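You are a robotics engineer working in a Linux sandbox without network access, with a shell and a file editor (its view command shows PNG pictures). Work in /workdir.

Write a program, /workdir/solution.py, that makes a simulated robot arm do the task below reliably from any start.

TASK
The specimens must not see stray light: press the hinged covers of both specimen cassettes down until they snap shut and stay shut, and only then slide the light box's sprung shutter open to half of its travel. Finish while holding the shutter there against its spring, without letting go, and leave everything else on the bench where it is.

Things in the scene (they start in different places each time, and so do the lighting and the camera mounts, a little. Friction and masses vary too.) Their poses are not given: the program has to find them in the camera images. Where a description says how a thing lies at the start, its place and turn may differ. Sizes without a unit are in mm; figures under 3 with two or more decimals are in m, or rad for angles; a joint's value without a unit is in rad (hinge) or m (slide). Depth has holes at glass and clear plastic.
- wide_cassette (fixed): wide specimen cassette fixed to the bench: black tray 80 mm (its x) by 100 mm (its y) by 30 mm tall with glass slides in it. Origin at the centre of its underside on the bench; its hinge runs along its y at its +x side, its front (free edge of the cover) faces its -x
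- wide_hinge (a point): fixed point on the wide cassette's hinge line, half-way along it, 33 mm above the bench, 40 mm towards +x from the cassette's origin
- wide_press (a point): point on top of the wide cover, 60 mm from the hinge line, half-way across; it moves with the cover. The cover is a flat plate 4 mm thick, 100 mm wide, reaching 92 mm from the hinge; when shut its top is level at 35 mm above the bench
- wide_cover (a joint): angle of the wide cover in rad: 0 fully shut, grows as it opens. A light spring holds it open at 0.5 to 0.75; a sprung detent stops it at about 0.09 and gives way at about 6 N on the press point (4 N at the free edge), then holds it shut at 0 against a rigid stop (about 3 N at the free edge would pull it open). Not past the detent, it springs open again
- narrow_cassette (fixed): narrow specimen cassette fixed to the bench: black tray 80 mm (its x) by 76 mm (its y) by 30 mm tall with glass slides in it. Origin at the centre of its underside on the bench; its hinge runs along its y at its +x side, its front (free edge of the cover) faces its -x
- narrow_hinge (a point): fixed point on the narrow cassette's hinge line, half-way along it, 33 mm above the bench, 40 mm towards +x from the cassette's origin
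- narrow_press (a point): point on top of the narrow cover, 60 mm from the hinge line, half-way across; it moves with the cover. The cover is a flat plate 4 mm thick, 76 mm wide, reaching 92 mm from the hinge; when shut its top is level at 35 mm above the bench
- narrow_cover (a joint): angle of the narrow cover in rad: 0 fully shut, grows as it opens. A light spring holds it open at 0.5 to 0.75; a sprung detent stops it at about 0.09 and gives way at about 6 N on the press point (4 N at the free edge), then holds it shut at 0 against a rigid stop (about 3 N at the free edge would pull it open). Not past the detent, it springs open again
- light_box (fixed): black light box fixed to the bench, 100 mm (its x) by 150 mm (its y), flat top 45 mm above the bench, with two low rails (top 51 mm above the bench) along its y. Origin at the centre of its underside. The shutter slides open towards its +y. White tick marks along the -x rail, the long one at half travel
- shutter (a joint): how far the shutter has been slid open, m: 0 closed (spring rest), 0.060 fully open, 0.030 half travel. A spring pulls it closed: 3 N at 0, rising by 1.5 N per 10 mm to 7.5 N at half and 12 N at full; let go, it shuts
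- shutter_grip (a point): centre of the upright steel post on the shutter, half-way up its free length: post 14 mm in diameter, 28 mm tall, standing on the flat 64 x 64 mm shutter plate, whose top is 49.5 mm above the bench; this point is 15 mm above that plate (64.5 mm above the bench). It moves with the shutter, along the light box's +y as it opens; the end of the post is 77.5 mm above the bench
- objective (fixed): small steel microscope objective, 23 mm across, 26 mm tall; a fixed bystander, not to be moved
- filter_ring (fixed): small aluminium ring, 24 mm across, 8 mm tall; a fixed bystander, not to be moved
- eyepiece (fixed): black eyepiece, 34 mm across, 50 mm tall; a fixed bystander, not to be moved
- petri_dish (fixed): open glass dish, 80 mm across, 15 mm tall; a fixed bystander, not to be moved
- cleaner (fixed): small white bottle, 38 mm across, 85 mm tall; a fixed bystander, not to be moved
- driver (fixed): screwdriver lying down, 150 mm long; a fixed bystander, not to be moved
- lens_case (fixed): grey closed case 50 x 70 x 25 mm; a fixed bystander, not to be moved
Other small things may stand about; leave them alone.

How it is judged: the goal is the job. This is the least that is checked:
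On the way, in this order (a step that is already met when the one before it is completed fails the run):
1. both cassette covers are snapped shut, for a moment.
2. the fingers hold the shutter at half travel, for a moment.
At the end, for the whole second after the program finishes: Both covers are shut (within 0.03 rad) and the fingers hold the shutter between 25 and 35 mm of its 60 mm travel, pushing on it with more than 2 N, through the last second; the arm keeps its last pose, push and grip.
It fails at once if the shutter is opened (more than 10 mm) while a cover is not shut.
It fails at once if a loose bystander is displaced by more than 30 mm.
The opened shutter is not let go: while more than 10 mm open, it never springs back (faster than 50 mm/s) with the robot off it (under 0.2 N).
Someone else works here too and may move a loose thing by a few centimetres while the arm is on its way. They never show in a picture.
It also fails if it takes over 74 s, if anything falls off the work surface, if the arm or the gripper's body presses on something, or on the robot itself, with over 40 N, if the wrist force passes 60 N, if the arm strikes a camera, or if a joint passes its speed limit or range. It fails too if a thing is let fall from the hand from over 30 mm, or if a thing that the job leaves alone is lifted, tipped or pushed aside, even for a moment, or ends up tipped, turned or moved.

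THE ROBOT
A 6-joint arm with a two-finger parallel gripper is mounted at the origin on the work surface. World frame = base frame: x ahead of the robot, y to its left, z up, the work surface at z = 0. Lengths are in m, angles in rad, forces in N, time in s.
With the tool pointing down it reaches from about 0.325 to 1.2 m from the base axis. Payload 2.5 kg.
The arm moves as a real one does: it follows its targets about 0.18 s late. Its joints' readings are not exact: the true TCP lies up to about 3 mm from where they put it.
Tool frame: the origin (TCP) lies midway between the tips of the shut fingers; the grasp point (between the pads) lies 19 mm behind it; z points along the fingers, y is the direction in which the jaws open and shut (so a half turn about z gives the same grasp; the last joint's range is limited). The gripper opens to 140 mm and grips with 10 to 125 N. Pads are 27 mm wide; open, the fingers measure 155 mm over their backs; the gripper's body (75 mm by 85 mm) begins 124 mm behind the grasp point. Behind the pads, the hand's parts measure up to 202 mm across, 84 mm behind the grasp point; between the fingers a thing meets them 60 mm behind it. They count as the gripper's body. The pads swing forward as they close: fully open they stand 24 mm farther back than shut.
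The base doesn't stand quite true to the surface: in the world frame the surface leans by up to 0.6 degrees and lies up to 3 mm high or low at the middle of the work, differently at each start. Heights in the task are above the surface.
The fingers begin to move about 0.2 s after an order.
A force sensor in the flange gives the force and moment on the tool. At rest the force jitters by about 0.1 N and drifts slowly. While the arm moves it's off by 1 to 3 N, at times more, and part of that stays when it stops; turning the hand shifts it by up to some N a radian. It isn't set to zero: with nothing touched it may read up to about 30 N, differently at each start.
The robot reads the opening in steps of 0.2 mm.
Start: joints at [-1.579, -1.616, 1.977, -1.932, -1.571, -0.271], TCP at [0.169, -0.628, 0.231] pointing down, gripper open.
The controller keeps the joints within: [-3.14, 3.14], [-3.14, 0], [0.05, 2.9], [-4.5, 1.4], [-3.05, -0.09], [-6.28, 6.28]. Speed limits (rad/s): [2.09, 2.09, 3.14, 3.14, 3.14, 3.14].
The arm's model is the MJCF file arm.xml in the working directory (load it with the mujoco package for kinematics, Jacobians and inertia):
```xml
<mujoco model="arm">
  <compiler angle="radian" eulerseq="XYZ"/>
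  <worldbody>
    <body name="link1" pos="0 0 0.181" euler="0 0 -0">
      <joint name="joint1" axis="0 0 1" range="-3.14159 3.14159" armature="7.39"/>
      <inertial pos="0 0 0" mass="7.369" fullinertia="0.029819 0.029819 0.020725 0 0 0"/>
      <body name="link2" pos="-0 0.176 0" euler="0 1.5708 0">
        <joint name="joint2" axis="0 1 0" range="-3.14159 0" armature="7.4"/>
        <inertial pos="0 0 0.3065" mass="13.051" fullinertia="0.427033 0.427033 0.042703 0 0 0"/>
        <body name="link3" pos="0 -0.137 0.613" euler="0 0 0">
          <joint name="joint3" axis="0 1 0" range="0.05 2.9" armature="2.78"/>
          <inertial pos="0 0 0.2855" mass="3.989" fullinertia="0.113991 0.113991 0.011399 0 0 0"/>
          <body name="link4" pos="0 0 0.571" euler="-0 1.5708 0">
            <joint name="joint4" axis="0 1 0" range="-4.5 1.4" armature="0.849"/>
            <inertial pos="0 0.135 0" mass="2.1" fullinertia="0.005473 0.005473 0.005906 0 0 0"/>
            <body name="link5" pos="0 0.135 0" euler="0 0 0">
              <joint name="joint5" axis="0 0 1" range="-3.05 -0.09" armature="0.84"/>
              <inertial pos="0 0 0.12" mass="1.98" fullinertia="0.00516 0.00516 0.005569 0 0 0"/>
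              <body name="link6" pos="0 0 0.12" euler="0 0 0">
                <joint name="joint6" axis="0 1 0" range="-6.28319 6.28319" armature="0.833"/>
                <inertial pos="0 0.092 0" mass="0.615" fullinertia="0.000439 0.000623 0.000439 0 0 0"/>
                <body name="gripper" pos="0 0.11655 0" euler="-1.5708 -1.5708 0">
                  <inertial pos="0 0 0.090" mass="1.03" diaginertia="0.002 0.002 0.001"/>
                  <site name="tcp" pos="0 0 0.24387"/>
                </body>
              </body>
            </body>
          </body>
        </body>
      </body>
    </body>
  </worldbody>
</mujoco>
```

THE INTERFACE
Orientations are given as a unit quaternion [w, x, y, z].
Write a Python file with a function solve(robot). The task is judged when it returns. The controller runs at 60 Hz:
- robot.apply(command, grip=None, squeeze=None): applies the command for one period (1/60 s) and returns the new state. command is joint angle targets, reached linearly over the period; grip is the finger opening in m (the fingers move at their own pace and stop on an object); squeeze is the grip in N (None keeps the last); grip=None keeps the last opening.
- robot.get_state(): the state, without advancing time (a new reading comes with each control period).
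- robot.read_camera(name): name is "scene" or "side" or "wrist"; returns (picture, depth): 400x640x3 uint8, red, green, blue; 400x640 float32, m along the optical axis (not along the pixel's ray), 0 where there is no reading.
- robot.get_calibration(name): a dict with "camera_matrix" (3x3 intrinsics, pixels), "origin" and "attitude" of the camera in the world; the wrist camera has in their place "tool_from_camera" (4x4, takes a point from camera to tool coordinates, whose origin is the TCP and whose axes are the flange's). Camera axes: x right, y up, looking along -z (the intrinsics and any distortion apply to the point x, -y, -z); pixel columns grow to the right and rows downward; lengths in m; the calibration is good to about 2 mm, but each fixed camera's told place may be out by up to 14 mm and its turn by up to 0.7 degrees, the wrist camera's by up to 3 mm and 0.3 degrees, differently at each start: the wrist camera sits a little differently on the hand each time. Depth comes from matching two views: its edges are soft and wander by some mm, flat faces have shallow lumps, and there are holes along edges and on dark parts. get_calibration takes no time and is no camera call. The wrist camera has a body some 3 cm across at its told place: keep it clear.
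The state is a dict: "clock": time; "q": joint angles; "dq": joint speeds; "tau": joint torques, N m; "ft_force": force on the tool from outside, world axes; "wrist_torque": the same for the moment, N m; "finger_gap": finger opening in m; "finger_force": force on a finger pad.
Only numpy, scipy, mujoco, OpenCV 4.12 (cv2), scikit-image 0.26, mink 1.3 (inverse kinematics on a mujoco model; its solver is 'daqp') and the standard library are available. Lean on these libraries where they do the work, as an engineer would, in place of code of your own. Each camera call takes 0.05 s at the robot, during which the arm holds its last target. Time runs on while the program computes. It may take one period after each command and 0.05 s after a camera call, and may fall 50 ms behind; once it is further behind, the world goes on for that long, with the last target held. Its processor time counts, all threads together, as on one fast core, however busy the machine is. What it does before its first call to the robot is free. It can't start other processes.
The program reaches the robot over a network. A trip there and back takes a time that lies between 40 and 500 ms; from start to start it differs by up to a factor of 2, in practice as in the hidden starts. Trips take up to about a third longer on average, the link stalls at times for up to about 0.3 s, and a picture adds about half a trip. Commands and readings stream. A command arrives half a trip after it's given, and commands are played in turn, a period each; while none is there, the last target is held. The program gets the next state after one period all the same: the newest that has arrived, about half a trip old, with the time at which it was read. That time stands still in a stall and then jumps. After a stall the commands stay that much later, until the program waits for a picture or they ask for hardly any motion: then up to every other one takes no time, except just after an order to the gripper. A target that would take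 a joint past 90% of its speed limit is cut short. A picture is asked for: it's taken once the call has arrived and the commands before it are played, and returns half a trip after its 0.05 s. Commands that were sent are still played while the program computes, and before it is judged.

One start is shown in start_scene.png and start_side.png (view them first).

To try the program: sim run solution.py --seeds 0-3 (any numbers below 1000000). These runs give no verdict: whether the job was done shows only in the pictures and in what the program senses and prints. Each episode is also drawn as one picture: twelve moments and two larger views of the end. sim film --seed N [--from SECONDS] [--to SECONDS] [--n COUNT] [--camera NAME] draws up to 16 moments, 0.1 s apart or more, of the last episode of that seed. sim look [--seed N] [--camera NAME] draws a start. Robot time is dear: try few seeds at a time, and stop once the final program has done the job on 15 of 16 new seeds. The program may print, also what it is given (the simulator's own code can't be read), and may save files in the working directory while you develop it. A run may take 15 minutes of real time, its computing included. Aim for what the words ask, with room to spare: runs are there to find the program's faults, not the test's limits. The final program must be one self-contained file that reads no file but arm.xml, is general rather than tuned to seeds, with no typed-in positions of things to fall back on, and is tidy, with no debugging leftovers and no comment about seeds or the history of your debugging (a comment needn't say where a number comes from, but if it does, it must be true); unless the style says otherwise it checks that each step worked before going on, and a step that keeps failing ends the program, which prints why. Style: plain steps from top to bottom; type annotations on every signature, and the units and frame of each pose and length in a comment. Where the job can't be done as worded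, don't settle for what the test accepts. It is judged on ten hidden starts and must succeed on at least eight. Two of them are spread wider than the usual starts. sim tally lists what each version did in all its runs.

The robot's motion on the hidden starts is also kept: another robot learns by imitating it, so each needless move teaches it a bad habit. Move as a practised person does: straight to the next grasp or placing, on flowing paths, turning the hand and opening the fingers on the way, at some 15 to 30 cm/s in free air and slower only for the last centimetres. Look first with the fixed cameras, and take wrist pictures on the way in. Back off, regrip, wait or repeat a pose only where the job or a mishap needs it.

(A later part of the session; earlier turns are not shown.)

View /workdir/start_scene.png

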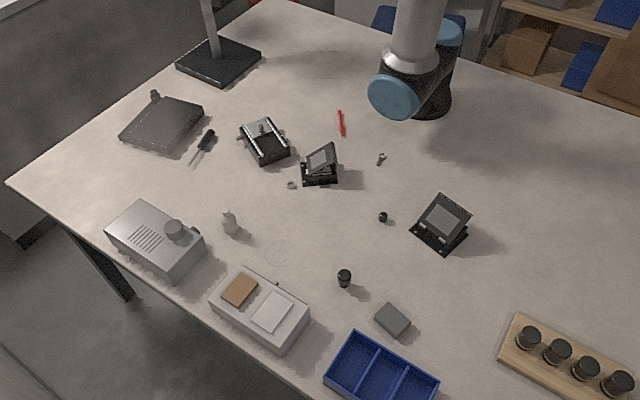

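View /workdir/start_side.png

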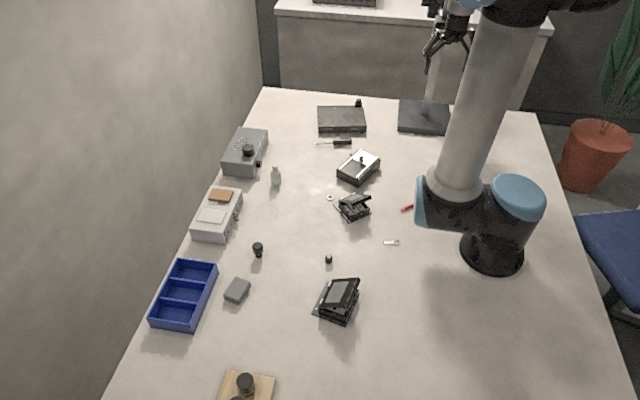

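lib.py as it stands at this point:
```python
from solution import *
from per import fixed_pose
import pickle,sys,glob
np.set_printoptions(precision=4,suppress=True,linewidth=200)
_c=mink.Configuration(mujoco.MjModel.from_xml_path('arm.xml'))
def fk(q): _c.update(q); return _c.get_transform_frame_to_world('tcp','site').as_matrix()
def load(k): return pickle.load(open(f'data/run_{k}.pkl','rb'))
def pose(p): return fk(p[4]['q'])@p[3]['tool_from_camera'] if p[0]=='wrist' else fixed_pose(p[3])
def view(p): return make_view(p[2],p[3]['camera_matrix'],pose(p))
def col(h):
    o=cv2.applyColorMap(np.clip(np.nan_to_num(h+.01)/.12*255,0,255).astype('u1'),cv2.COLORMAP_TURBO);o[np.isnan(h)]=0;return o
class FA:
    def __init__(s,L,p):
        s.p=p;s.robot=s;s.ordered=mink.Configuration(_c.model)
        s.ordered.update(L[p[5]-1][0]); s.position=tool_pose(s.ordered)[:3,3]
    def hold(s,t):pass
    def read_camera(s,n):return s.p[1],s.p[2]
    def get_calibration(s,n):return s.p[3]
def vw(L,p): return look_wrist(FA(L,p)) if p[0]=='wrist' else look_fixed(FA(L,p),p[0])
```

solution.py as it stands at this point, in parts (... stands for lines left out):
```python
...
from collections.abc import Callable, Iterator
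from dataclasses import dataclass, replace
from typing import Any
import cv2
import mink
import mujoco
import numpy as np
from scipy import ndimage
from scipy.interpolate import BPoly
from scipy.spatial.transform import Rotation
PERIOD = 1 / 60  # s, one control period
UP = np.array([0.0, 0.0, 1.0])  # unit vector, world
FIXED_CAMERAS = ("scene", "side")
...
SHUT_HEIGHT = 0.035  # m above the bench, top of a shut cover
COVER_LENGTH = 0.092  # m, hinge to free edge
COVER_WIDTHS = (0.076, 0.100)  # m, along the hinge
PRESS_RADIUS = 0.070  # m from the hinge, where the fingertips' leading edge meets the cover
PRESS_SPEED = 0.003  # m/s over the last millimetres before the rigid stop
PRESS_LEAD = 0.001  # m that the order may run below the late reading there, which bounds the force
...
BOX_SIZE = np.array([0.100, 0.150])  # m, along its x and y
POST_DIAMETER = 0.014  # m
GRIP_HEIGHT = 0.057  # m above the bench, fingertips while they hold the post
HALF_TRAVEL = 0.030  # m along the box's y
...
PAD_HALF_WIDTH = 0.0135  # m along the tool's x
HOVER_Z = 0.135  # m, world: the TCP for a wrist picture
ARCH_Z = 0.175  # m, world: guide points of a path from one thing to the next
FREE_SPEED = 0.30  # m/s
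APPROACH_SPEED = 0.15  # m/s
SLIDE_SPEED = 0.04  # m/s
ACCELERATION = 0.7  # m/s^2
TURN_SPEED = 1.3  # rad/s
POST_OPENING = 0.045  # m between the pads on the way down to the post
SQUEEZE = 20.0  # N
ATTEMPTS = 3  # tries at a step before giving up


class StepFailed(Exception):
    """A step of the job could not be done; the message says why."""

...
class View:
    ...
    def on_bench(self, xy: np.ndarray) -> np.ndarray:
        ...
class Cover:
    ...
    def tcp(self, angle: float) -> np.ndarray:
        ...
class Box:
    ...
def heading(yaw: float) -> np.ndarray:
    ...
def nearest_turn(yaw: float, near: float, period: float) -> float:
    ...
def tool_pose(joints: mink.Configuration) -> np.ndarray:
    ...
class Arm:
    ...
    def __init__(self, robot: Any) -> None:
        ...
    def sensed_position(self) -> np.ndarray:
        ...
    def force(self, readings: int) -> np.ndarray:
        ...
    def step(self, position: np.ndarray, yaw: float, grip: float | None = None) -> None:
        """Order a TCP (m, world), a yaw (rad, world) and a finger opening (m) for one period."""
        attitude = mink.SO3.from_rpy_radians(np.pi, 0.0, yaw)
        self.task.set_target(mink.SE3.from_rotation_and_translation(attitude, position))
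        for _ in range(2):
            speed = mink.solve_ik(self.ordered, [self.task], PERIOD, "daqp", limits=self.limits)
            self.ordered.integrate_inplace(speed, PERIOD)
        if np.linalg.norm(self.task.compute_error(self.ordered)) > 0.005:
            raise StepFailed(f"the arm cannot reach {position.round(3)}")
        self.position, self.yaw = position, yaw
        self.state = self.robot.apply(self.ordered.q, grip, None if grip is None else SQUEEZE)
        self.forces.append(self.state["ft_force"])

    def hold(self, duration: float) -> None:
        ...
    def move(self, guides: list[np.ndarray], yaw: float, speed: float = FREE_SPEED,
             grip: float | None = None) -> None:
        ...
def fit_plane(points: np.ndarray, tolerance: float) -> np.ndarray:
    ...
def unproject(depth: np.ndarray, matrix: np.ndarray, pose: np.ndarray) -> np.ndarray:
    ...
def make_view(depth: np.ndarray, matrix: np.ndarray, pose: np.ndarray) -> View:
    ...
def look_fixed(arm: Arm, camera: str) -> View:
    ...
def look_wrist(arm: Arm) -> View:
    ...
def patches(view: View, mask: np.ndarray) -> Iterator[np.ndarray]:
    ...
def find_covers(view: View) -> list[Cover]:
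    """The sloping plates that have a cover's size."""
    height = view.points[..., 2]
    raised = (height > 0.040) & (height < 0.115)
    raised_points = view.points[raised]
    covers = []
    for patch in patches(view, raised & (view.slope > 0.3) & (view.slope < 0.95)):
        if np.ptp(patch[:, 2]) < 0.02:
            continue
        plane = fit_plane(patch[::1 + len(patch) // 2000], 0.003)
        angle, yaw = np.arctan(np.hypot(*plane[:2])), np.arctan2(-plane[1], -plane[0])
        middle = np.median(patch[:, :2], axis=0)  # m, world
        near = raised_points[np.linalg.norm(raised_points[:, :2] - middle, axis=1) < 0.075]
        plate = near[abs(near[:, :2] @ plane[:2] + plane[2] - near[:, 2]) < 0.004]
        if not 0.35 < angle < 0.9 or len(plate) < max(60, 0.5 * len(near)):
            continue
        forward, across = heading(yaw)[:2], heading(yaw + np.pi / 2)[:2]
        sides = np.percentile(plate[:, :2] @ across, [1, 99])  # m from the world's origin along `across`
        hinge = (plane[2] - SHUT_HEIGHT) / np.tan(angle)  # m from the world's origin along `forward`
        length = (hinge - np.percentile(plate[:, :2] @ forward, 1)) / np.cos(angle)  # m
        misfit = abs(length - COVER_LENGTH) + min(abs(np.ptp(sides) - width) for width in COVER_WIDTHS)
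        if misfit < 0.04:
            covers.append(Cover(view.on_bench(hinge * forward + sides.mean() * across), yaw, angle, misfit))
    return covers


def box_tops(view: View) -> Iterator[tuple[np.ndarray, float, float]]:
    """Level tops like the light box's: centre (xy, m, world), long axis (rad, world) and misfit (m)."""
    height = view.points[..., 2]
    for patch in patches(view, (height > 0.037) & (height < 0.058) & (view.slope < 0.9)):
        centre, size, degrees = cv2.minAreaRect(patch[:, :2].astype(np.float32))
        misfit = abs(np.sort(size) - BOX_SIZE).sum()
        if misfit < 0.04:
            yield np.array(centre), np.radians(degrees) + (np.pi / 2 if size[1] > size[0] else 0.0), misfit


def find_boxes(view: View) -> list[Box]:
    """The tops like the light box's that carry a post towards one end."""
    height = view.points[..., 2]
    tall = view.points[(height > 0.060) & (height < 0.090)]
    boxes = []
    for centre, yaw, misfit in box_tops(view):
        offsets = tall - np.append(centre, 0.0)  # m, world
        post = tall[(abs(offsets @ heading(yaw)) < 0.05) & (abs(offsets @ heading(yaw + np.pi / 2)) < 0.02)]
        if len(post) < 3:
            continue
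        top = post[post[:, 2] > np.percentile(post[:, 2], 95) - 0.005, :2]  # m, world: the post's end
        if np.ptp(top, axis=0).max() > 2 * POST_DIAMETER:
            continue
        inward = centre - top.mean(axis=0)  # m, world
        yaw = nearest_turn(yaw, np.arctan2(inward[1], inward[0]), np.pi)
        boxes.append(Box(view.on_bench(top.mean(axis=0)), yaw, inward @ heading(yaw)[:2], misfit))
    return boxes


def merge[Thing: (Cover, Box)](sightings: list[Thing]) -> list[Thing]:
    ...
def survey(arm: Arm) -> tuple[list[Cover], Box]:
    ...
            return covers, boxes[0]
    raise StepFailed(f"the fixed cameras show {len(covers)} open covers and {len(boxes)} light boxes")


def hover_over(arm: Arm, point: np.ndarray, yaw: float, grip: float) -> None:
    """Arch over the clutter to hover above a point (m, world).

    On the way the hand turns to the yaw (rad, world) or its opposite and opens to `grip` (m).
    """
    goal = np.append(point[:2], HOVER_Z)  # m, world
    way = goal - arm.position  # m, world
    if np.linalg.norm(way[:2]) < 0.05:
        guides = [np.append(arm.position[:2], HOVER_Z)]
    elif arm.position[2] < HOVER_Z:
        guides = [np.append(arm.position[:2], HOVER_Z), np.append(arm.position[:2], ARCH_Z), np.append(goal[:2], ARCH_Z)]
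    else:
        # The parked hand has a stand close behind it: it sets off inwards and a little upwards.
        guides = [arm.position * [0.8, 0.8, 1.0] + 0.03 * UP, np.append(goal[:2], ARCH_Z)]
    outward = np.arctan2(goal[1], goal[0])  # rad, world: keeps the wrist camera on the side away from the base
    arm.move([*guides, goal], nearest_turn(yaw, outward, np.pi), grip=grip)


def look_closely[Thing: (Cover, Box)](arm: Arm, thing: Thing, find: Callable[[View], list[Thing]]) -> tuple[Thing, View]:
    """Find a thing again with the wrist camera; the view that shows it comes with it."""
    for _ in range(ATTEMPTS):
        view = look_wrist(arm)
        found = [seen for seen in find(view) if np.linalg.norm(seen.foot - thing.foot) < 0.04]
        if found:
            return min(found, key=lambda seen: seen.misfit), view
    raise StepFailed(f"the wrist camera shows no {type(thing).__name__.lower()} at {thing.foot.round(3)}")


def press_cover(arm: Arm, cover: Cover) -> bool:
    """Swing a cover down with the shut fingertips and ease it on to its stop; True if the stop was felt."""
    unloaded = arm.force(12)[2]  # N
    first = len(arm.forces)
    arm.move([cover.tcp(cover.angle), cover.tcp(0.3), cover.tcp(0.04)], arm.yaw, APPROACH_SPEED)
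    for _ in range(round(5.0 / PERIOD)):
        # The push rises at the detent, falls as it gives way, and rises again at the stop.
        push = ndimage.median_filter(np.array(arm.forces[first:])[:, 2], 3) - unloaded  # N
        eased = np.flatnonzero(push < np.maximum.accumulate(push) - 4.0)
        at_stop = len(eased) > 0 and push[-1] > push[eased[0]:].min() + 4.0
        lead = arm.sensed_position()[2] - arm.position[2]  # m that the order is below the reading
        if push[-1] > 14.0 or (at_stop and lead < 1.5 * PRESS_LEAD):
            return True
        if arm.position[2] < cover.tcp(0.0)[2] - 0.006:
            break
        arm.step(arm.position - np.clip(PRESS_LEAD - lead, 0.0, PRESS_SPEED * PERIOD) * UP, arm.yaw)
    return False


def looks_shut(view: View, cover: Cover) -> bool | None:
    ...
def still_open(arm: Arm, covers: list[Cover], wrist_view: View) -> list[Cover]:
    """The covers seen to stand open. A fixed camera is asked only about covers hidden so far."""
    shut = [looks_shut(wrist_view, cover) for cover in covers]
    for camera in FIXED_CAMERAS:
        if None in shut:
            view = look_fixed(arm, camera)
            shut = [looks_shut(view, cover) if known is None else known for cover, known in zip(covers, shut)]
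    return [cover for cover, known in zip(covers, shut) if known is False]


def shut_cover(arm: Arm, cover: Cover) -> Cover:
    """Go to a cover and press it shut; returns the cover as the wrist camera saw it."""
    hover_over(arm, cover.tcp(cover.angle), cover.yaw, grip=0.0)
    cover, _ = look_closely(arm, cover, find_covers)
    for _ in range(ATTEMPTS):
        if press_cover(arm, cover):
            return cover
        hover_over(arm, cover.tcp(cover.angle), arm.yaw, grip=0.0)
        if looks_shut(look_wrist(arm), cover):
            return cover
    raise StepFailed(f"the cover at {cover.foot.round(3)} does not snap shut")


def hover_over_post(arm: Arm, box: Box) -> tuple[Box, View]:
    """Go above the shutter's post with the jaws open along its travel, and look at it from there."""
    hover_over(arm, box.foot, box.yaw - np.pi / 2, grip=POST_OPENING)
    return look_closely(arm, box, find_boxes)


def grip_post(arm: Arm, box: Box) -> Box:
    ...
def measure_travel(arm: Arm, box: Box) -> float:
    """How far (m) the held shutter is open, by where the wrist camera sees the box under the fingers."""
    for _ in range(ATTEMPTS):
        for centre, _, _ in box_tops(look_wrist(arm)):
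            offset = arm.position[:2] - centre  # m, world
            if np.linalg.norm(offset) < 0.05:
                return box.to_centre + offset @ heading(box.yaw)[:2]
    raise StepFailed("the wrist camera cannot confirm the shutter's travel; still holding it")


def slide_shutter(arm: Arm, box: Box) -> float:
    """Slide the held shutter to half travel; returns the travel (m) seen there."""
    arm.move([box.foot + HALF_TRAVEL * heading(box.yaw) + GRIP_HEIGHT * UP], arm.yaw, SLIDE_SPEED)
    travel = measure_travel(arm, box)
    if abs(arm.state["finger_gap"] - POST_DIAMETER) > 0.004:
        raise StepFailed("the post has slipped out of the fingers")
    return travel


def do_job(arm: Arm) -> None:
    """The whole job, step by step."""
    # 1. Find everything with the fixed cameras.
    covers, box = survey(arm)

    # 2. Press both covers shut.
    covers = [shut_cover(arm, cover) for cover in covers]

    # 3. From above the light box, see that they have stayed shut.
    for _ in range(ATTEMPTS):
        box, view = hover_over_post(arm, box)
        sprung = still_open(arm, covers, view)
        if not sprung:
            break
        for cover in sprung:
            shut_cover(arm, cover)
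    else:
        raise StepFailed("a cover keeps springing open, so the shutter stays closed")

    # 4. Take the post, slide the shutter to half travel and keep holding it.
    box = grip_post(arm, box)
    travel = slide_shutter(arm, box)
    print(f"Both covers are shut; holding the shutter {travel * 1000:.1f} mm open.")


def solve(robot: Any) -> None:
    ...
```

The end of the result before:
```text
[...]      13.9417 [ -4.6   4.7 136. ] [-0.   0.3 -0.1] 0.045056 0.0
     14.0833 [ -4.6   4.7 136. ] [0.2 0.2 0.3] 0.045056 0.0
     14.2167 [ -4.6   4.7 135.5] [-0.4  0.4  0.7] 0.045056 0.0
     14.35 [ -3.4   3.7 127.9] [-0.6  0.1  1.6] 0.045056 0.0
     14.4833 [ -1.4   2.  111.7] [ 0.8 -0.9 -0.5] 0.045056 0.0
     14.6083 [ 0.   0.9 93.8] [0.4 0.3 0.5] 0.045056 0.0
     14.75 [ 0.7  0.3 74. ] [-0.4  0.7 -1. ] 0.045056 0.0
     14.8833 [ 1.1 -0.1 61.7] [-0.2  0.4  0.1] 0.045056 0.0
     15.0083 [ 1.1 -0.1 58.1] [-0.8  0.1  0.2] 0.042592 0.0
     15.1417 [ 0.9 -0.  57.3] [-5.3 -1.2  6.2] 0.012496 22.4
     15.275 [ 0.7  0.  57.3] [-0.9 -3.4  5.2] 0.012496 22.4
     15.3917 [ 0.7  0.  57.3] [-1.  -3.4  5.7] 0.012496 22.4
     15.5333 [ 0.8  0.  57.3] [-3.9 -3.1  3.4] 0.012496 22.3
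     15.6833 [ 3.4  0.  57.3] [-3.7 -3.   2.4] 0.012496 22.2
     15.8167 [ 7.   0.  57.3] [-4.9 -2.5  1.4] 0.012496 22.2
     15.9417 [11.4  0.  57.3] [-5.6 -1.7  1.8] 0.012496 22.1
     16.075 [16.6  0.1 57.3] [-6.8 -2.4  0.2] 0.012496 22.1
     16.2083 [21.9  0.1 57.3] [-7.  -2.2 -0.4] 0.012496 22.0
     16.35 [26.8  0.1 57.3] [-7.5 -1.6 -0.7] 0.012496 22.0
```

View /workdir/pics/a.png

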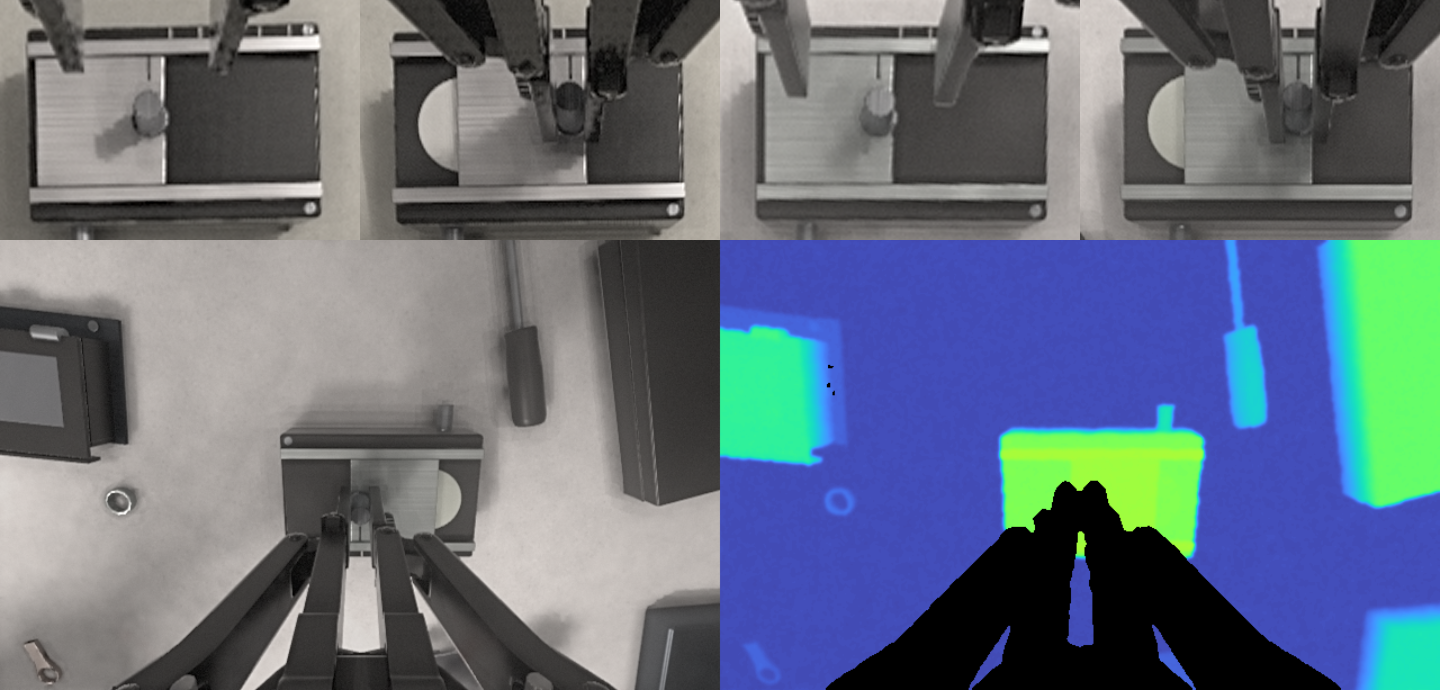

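```bash
cd /workdir; cat > ed.py <<'E'
s=open('solution.py').read()
def rep(a,b):
    global s
    assert s.count(a)==1,a
    s=s.replace(a,b)
rep('SQUEEZE = 20.0  # N','SQUEEZE = 14.0  # N, light so that the post can slip across the pads before it loads the rails\nHAND_GIVE = 0.001  # m that the hand yields under the shutter\'s spring')
rep('''        eased = np.flatnonzero(push < np.maximum.accumulate(push) - 4.0)
''','''        peak = np.maximum.accumulate(push)  # N
        eased = np.flatnonzero((peak > 4.5) & (push < peak - 4.0))
''')
rep('push[-1] > 14.0','push[-1] > 16.0')
rep('''    outward = np.arctan2(goal[1], goal[0])  # rad, world: keeps the wrist camera on the side away from the base
    arm.move([*guides, goal], nearest_turn(yaw, outward, np.pi), grip=grip)''','''    arm.move([*guides, goal], yaw, grip=grip)''')
rep('(rad, world) or its opposite and','(rad, world) and')
rep('''    hover_over(arm, cover.tcp(cover.angle), cover.yaw, grip=0.0)
''','''    outward = np.arctan2(cover.foot[1], cover.foot[0])  # rad, world: near the middle of the last joint's range
    hover_over(arm, cover.tcp(cover.angle), nearest_turn(cover.yaw, outward, 2 * np.pi), grip=0.0)
''')
rep('box.foot, box.yaw - np.pi / 2, grip','box.foot, nearest_turn(box.yaw - np.pi / 2, arm.yaw, np.pi), grip')
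rep('''        boxes.append(Box(view.on_bench(top.mean(axis=0)), yaw, inward @ heading(yaw)[:2], misfit))
''','''        to_centre = inward @ heading(yaw)[:2]  # m
        if to_centre > 0.004:
            boxes.append(Box(view.on_bench(top.mean(axis=0)), yaw, to_centre, misfit))
''')
a=s.index('    arm.move([box.foot + HALF_TRAVEL');b=s.index('\n\ndef do_job')
s=s[:a]+'''    goal = box.foot + (HALF_TRAVEL + HAND_GIVE) * heading(box.yaw) + GRIP_HEIGHT * UP  # m, world
    for _ in range(ATTEMPTS):
        arm.move([goal], arm.yaw, SLIDE_SPEED)
        travel = measure_travel(arm, box)  # m
        if abs(arm.state["finger_gap"] - POST_DIAMETER) > 0.004:
            raise StepFailed("the post has slipped out of the fingers")
        if abs(travel - HALF_TRAVEL) < 0.0025:
            return travel
        goal = goal + np.clip(HALF_TRAVEL - travel, -0.005, 0.005) * heading(box.yaw)
    raise StepFailed(f"the shutter stays at {travel * 1000:.1f} mm; still holding it")
'''+s[b:]
rep('''    """The covers seen to stand open. A fixed camera is asked only about covers hidden so far."""''','''    """The covers seen to stand open.

    A fixed camera is asked only about covers hidden so far; one hidden from all counts as its press left it.
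    """''')
rep('''    way = goal - arm.position  # m, world
    if np.linalg.norm(way[:2]) < 0.05:
        guides = [np.append(arm.position[:2], HOVER_Z)]
    elif arm.position[2] < HOVER_Z:
        guides = [np.append(arm.position[:2], HOVER_Z), np.append(arm.position[:2], ARCH_Z), np.append(goal[:2], ARCH_Z)]
''','''    here = arm.position[:2]  # m, world
    if np.linalg.norm(goal[:2] - here) < 0.05:
        guides = [np.append(here, HOVER_Z)]  # m, world
    elif arm.position[2] < ARCH_Z:
        guides = [np.append(here, HOVER_Z), np.append(here, ARCH_Z), np.append(goal[:2], ARCH_Z)]
''')
rep('''(arm: Arm, thing: Thing, find: Callable[[View], list[Thing]]) -> tuple[Thing, View]:''','''(arm: Arm, thing: Thing,
                                      find: Callable[[View], list[Thing]]) -> tuple[Thing, View]:''')
rep("in COVER_WIDTHS)\n","in COVER_WIDTHS)  # m\n")
rep("BOX_SIZE).sum()\n","BOX_SIZE).sum()  # m\n")
s=s.replace("    height = view.points[..., 2]\n","    height = view.points[..., 2]  # m above the bench\n")
rep("    travel = slide_shutter(arm, box)\n","    travel = slide_shutter(arm, box)  # m\n")
open('solution.py','w').write(s)
E
python ed.py; cat solution.py wrap.txt > dbg.py; sim run dbg.py --seeds 2-5; python t5.py 4; cp $(ls -t pics/film_*_4.png|head -1) pics/b.png
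```

View /workdir/pics/a.png

View /workdir/pics/b.png

```text
seed 2: ran (17.12 s, 0.18 s of it while the program computed)
  peaks (forces smoothed over 0.04 s; joint_speed as a share of its limit): {'wrist_N': 24.0, 'joint_speed': 0.28}
  printed:
    Both covers are shut; holding the shutter 30.4 mm open.
    key 98789
seed 3: ran (21.04 s, 0.17 s of it while the program computed)
  peaks (forces smoothed over 0.04 s; joint_speed as a share of its limit): {'wrist_N': 25.34, 'joint_speed': 0.42}
  printed:
    Both covers are shut; holding the shutter 29.0 mm open.
    key 37037
seed 4: ran (15.52 s, 0.23 s of it while the program computed)
  peaks (forces smoothed over 0.04 s; joint_speed as a share of its limit): {'wrist_N': 18.37, 'joint_speed': 0.29}
  printed:
    Both covers are shut; holding the shutter 29.9 mm open.
    key 59249
seed 5: ran (15.94 s, 0.17 s of it while the program computed)
  peaks (forces smoothed over 0.04 s; joint_speed as a share of its limit): {'wrist_N': 25.96, 'joint_speed': 0.3}
  printed:
    Both covers are shut; holding the shutter 31.0 mm open.
    key 51872
seed 2 drawn, picture: /workdir/pics/film_14_2.png
seed 3 drawn, picture: /workdir/pics/film_14_3.png
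seed 4 drawn, picture: /workdir/pics/film_14_4.png
seed 5 drawn, picture: /workdir/pics/film_14_5.png
4 run
data/run_51872.pkl [('scene', 0.1), ('side', 0.5), ('wrist', 3.3), ('wrist', 7.3), ('wrist', 10.9), ('scene', 11.1), ('wrist', 13.8), ('wrist', 14.5)]
  cover [ 0.5597 -0.2532 -0.0073] yaw -0.33 ang 0.65 mis 0.006 zmin 2.6 Fz there 16.1 |F|max 18.1, t(<7mm) 0.87
  cover [ 0.4937  0.1043 -0.0039] yaw 0.11 ang 0.62 mis 0.007 zmin 2.1 Fz there 23.2 |F|max 26.2, t(<7mm) 1.05
  box [ 0.4762  0.3081 -0.0036] yaw 1.559 toc 0.0135 mis 0.020 Fend [ -7.4 -11.6  18.1] Fmax [ 8.7 13.5 20.3] gap 0.012848
data/run_59249.pkl [('scene', 0.2), ('side', 0.4), ('wrist', 3.7), ('wrist', 7.9), ('wrist', 11.4), ('wrist', 14.1)]
  cover [ 0.6727 -0.1488 -0.0021] yaw -0.02 ang 0.66 mis 0.008 zmin 2.8 Fz there 11.5 |F|max 12.5, t(<7mm) 0.78
  cover [ 0.5704  0.2555 -0.0019] yaw 0.13 ang 0.63 mis 0.008 zmin 2.4 Fz there 18.0 |F|max 20.4, t(<7mm) 0.97
  box [ 0.5275  0.0582 -0.0011] yaw 1.349 toc 0.0127 mis 0.022 Fend [-7.6 -1.   4.1] Fmax [7.9 5.7 9.8] gap 0.012848
data/run_98789.pkl [('scene', 0.2), ('side', 0.5), ('wrist', 3.0), ('wrist', 8.6), ('wrist', 13.1), ('wrist', 15.8)]
  cover [ 0.5014 -0.3403 -0.0053] yaw -0.61 ang 0.58 mis 0.011 zmin 0.4 Fz there 18.9 |F|max 21.2, t(<7mm) 1.82
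  cover [ 0.6442  0.2592 -0.001 ] yaw -0.08 ang 0.61 mis 0.010 zmin 0.3 Fz there 14.9 |F|max 16.9, t(<7mm) 1.70
  box [ 0.4339  0.022  -0.0026] yaw 1.041 toc 0.0128 mis 0.019 Fend [ -7.8 -11.7  18.9] Fmax [ 8.4 11.9 19.3] gap 0.012848
data/run_37037.pkl [('scene', 0.2), ('side', 0.4), ('wrist', 4.8), ('wrist', 10.8), ('wrist', 16.6), ('scene', 16.9), ('wrist', 19.6)]
  cover [ 0.5777  0.3042 -0.0015] yaw 0.11 ang 0.62 mis 0.007 zmin -2.3 Fz there 19.2 |F|max 21.8, t(<7mm) 2.90
  cover [ 0.543  -0.0909 -0.0029] yaw -0.35 ang 0.60 mis 0.008 zmin -2.2 Fz there 22.9 |F|max 26.4, t(<7mm) 2.70
  box [ 0.5955 -0.386  -0.0043] yaw 1.153 toc 0.0127 mis 0.022 Fend [-7.9 -9.5 11.2] Fmax [ 8.3  9.7 11.5] gap 0.012848
```

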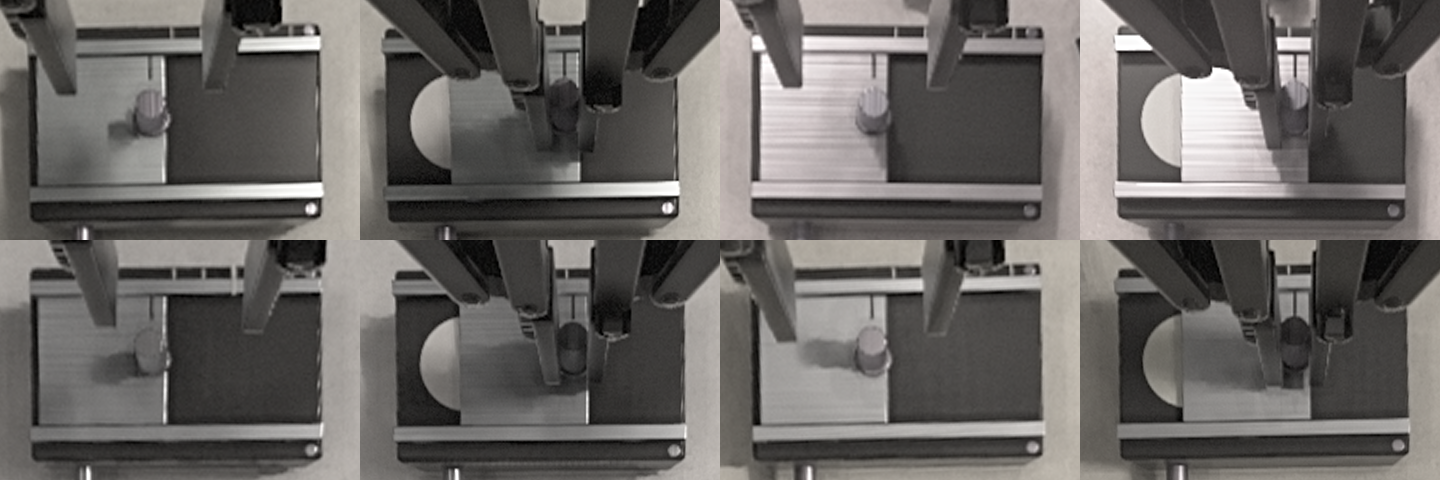

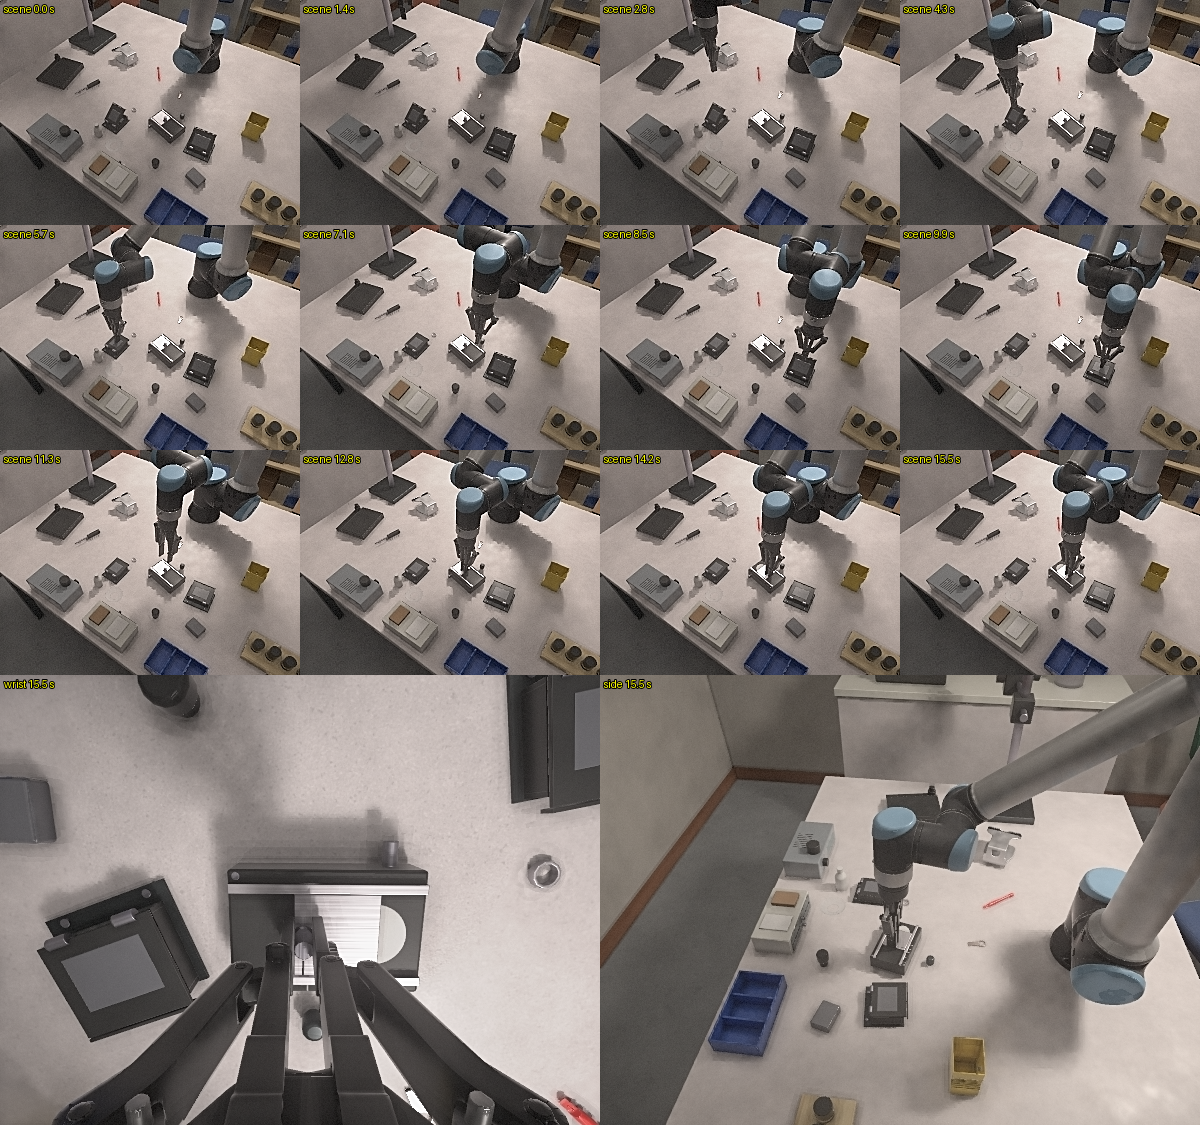

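```bash
cd /workdir; cat > t6.py <<'E'
from lib import *
exec(open('t5.py').read().split('fs=sorted')[0])
for k in sys.argv[1:]:
    L,P=load(k);W=[p for p in P if p[0]=='wrist'];b=min(find_boxes(vw(L,W[2])),key=lambda b:b.misfit);h=heading(b.yaw)
    print(k,b.yaw)
    for p in W:
        d=p[2];x,y,z=np.moveaxis(unproject(d,p[3]['camera_matrix'],p[3]['tool_from_camera']),-1,0)
        f=(d>0)&(abs(x)<.025)&(abs(y)<.08)&(z>-.1)&(z<-.03)
        print('  off %.1f'%(np.percentile(y[f],[5,10,20,80,90,95]).mean()*1e3),'edge %.1f'%(np.percentile(y[f],[2,5,95,98]).mean()*1e3),f.sum(),(fk(p[4]['q'])-fk(L[p[5]-1][0]))[:3,3]*1e3)
    for p in W[3:]: a=FA(L,p);print('  cmd',(a.position-b.foot)@h,'meas',measure_travel(a,b),list(box_tops(vw(L,p))))
    if k==sys.argv[1]: cv2.imwrite('pics/a.png',cv2.resize(np.vstack([ortho(L,p,(b.foot+b.to_centre*h)[:2],b.yaw,b.foot[2]+.05)[100:] for p in W[2:]]),None,fx=2.5,fy=2.5))
E
python t6.py 51872 59249 98789 37037 50351 89654
```

View /workdir/pics/a.png

```text
51872 1.5586561738077158
  off 1.6 edge 1.5 5546 [-0.2719 -0.1207  0.2486]
  off 1.6 edge 1.5 5507 [ 0.0133 -0.1957  0.1738]
  off 1.8 edge 1.6 5903 [-0.1783 -0.5864  0.5833]
  off 1.9 edge 1.8 5760 [-0.2198 -0.4056  0.2801]
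  off 1.9 edge 1.8 5819 [-0.1512 -0.1385  0.2857]
  cmd 0.031000000000000062 meas 0.0335060864150658 [(array([0.4786, 0.3191]), np.float64(1.5602772399632472), np.float64(0.0314190536737442))]
  cmd 0.027493913584934318 meas 0.03101687556630836 [(array([0.4793, 0.3181]), np.float64(1.5568821090475595), np.float64(0.03251749277114868))]
59249 1.3490623333832263
  off 1.0 edge 0.9 5811 [-0.2085 -0.1273  0.1767]
  off 1.1 edge 0.9 5790 [ 0.0146 -0.2149  0.1594]
  off 1.1 edge 1.0 5993 [-0.0346  0.1999  0.2164]
  off 1.1 edge 0.9 5966 [ 0.0626 -0.6934  0.1705]
  cmd 0.031000000000000034 meas 0.029856480473651796 [(array([0.532 , 0.0714]), np.float64(1.3417377082791269), np.float64(0.03268319368362427))]
98789 1.041160897374688
  off 1.5 edge 1.3 5497 [-0.1476 -0.0499  0.145 ]
  off 1.5 edge 1.4 5540 [-0.1214 -0.3306  0.1928]
  off 1.4 edge 1.4 5810 [0.103  0.1763 0.2303]
  off 1.4 edge 1.5 5760 [-0.2879 -0.3174  0.1894]
  cmd 0.03099999999999996 meas 0.030419588468629737 [(array([0.4434, 0.0321]), np.float64(1.040602365915071), np.float64(0.03317859768867493))]
37037 1.152882835369466
  off 1.2 edge 1.0 5240 [-0.1213 -0.1991  0.1166]
  off 1.3 edge 1.1 5178 [-0.0045  0.1677  0.1289]
  off 1.2 edge 0.9 5568 [-0.2638  0.637   0.4958]
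  off 1.1 edge 0.8 5409 [-0.6321 -0.7587  0.3568]
  cmd 0.03100000000000007 meas 0.02895753557227565 [(array([ 0.6024, -0.373 ]), np.float64(1.1646454852721277), np.float64(0.033966436982154846))]
50351 1.487445909420087
  off 2.1 edge 1.9 5319 [-0.2623 -0.0931  0.2345]
  off 1.9 edge 1.6 5521 [-0.0067 -0.2281  0.1435]
  off 2.6 edge 1.8 5515 [-0.0205  0.2171  0.1952]
  off 2.2 edge 2.4 5394 [-0.2555 -0.8905  0.2992]
  cmd 0.03000000000000005 meas 0.02962958950782879 [(array([ 0.4991, -0.0661]), np.float64(1.4863859713062355), np.float64(0.032964132726192474))]
89654 1.481691617252753
  off -1.1 edge -1.4 5495 [-0.1292 -0.1876  0.123 ]
  off -1.2 edge -1.4 5516 [-0.0702  0.1486  0.1223]
  off -0.9 edge -1.1 5832 [0.0214 0.1713 0.1369]
  off -0.7 edge -0.8 5700 [-0.0091 -0.9946  0.3227]
  cmd 0.030000000000000245 meas 0.027961077731797027 [(array([ 0.4654, -0.3351]), np.float64(1.4681149551735835), np.float64(0.0343070924282074))]
```

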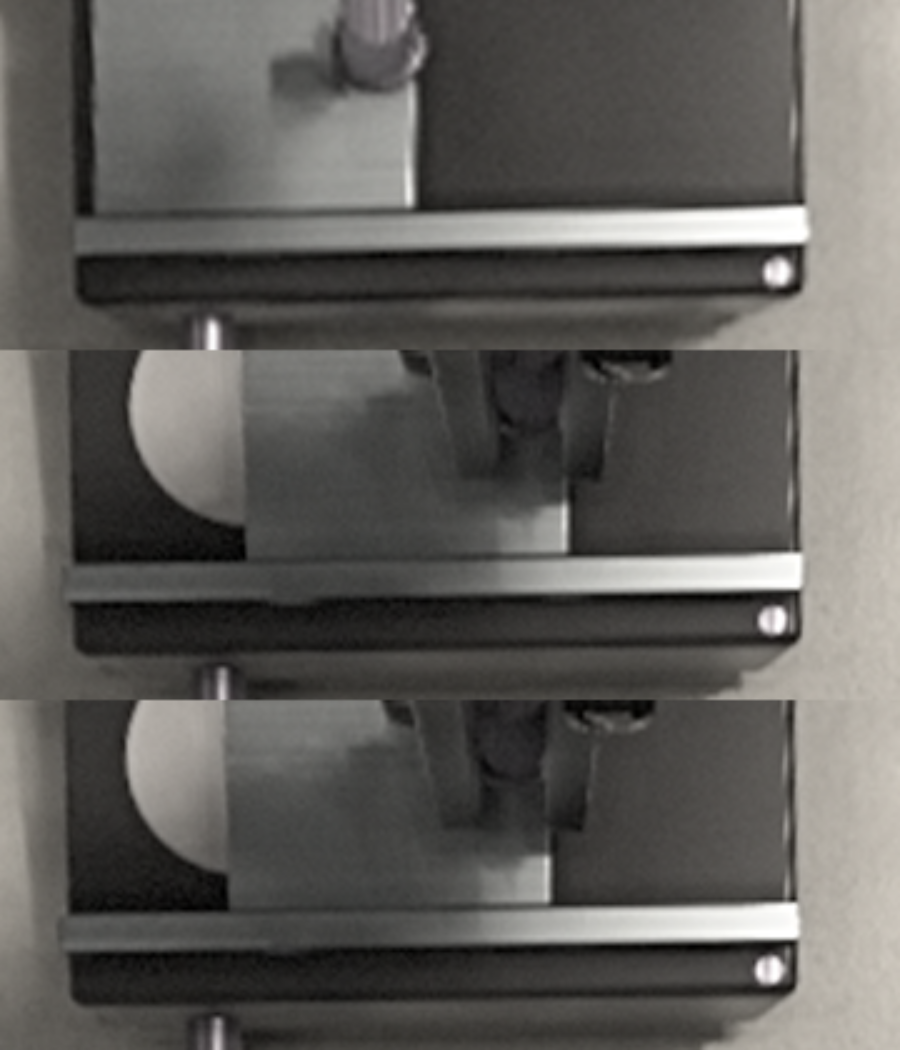

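```bash
cd /workdir; cat > ed.py <<'E'
s=open('solution.py').read()
def rep(a,b):
    global s
    assert s.count(a)==1,a
    s=s.replace(a,b)
rep('''def box_tops(view: View) -> Iterator[tuple[np.ndarray, float, float]]:
    """Level tops like the light box's: centre (xy, m, world), long axis (rad, world) and misfit (m)."""''','''def box_tops(view: View, tolerance: float) -> Iterator[tuple[np.ndarray, float, float]]:
    """Level tops within a tolerance (m) of the light box's size.

    Each comes as its centre (xy, m, world), its long axis (rad, world) and its misfit (m).
    """''')
rep('''        if misfit < 0.04:
            yield''','''        if misfit < tolerance:
            yield''')
rep('in box_tops(view):','in box_tops(view, 0.05):')
rep('''        for centre, _, _ in box_tops(look_wrist(arm)):''','''        # The hand hides much of the box's width here.
        for centre, _, _ in box_tops(look_wrist(arm), 0.065):''')
rep('< 0.0025:','< 0.003:')
rep('np.clip(HALF_TRAVEL - travel, -0.005, 0.005)','np.clip(0.7 * (HALF_TRAVEL - travel), -0.005, 0.005)')
rep('''    goal = box.foot + (HALF_TRAVEL + HAND_GIVE) * heading(box.yaw) + GRIP_HEIGHT * UP  # m, world
''','''    # Closing pads bear down on the post; rising a hair on the way relieves that.
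    goal = box.foot + (HALF_TRAVEL + HAND_GIVE) * heading(box.yaw) + (GRIP_HEIGHT + 0.0005) * UP  # m, world
''')
rep('cover.tcp(0.04)','cover.tcp(0.045)')
rep('''        # The parked hand has a stand close behind it: it sets off inwards and a little upwards.
        guides = [arm.position * [0.8, 0.8, 1.0] + 0.03 * UP, np.append(goal[:2], ARCH_Z)]
''','''        # The parked hand has a stand close behind it: it sets off inwards and upwards, then swings round the base.
        midway = heading((np.arctan2(here[1], here[0]) + np.arctan2(goal[1], goal[0])) / 2)
        guides = [np.append(0.8 * here, arm.position[2] + 0.03), np.linalg.norm(here) * midway + arm.position[2] * UP,
                  np.append(goal[:2], ARCH_Z)]
''')
open('solution.py','w').write(s)
E
python ed.py
cat > t7.py <<'E'
from lib import *
class R:
    def __init__(s): s.Q=[np.array([-1.579,-1.616,1.977,-1.932,-1.571,-.271])]
    def get_state(s): return dict(q=s.Q[-1],ft_force=np.zeros(3))
    def apply(s,c,g,f): s.Q.append(c.copy());return s.get_state()
for g,y in(((.38,.4),.9),((.38,-.4),-1.4),((.72,.4),-1.2),((.7,-.45),1.),((.36,0),2.5),((.45,-.35),.5)):
    r=R();a=Arm(r);hover_over(a,np.array(g),y,0.);Q=np.array(r.Q);T=np.array([fk(q) for q in Q]);X=T[:,:3,3];cam=(T@[.087,0,-.224,1])[:,:3]
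    over=cam[(cam[:,1]<-.635)&(abs(cam[:,0]-.215)<.05)]
    print(g,len(Q)/60,'rmin %.3f'%np.hypot(X[:,0],X[:,1]).min(),'dq',abs(np.diff(Q,axis=0)).max(0)*60,'q3 %.2f'%Q[:,2].max(),'cam z %.3f'%over[:,2].min(),'pole %.3f'%np.hypot(X[:,0]-.207,X[:,1]+.7).min())
E
python t7.py
cat solution.py - wrap.txt > dbg2.py <<'E'

_p=press_cover;_n=[0]
def press_cover(arm,cover):
    _n[0]+=1;print('press',_n[0],arm.state['clock'])
    if _n[0] in (1,2):
        arm.move([cover.tcp(cover.angle), cover.tcp(0.3), cover.tcp(0.16)], arm.yaw, APPROACH_SPEED); return _n[0]==1
    return _p(arm,cover)
E
sim run dbg2.py --seeds 6
```

```text
(0.38, 0.4) 4.183333333333334 rmin 0.412 dq [0.7509 0.4198 0.3131 0.2123 0.0124 0.403 ] q3 2.33 cam z 0.455 pole 0.082
(0.38, -0.4) 1.7166666666666666 rmin 0.552 dq [0.499  0.4472 0.3055 0.3076 0.0124 0.5757] q3 2.25 cam z 0.455 pole 0.082
(0.72, 0.4) 4.483333333333333 rmin 0.487 dq [0.6339 0.4037 0.3176 0.1146 0.0124 0.6067] q3 2.22 cam z 0.455 pole 0.082
(0.7, -0.45) 2.566666666666667 rmin 0.590 dq [0.5233 0.4116 0.2938 0.13   0.0124 0.8546] q3 2.06 cam z 0.455 pole 0.082
(0.36, 0) 3.35 rmin 0.360 dq [0.4742 0.3678 0.2626 0.1384 0.0124 1.1515] q3 2.51 cam z 0.455 pole 0.082
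(0.45, -0.35) 1.9833333333333334 rmin 0.570 dq [0.513  0.4285 0.2949 0.2833 0.0124 0.9833] q3 2.22 cam z 0.455 pole 0.082
seed 6: ran (28.01 s, 0.48 s of it while the program computed)
  peaks (forces smoothed over 0.04 s; joint_speed as a share of its limit): {'wrist_N': 21.42, 'joint_speed': 0.31}
  printed:
    press 1 2.825
    press 2 6.15
    press 3 8.1667
    press 4 16.65
    Both covers are shut; holding the shutter 31.9 mm open.
    key 54521
seed 6 drawn, picture: /workdir/pics/film_15_6.png
1 run
```

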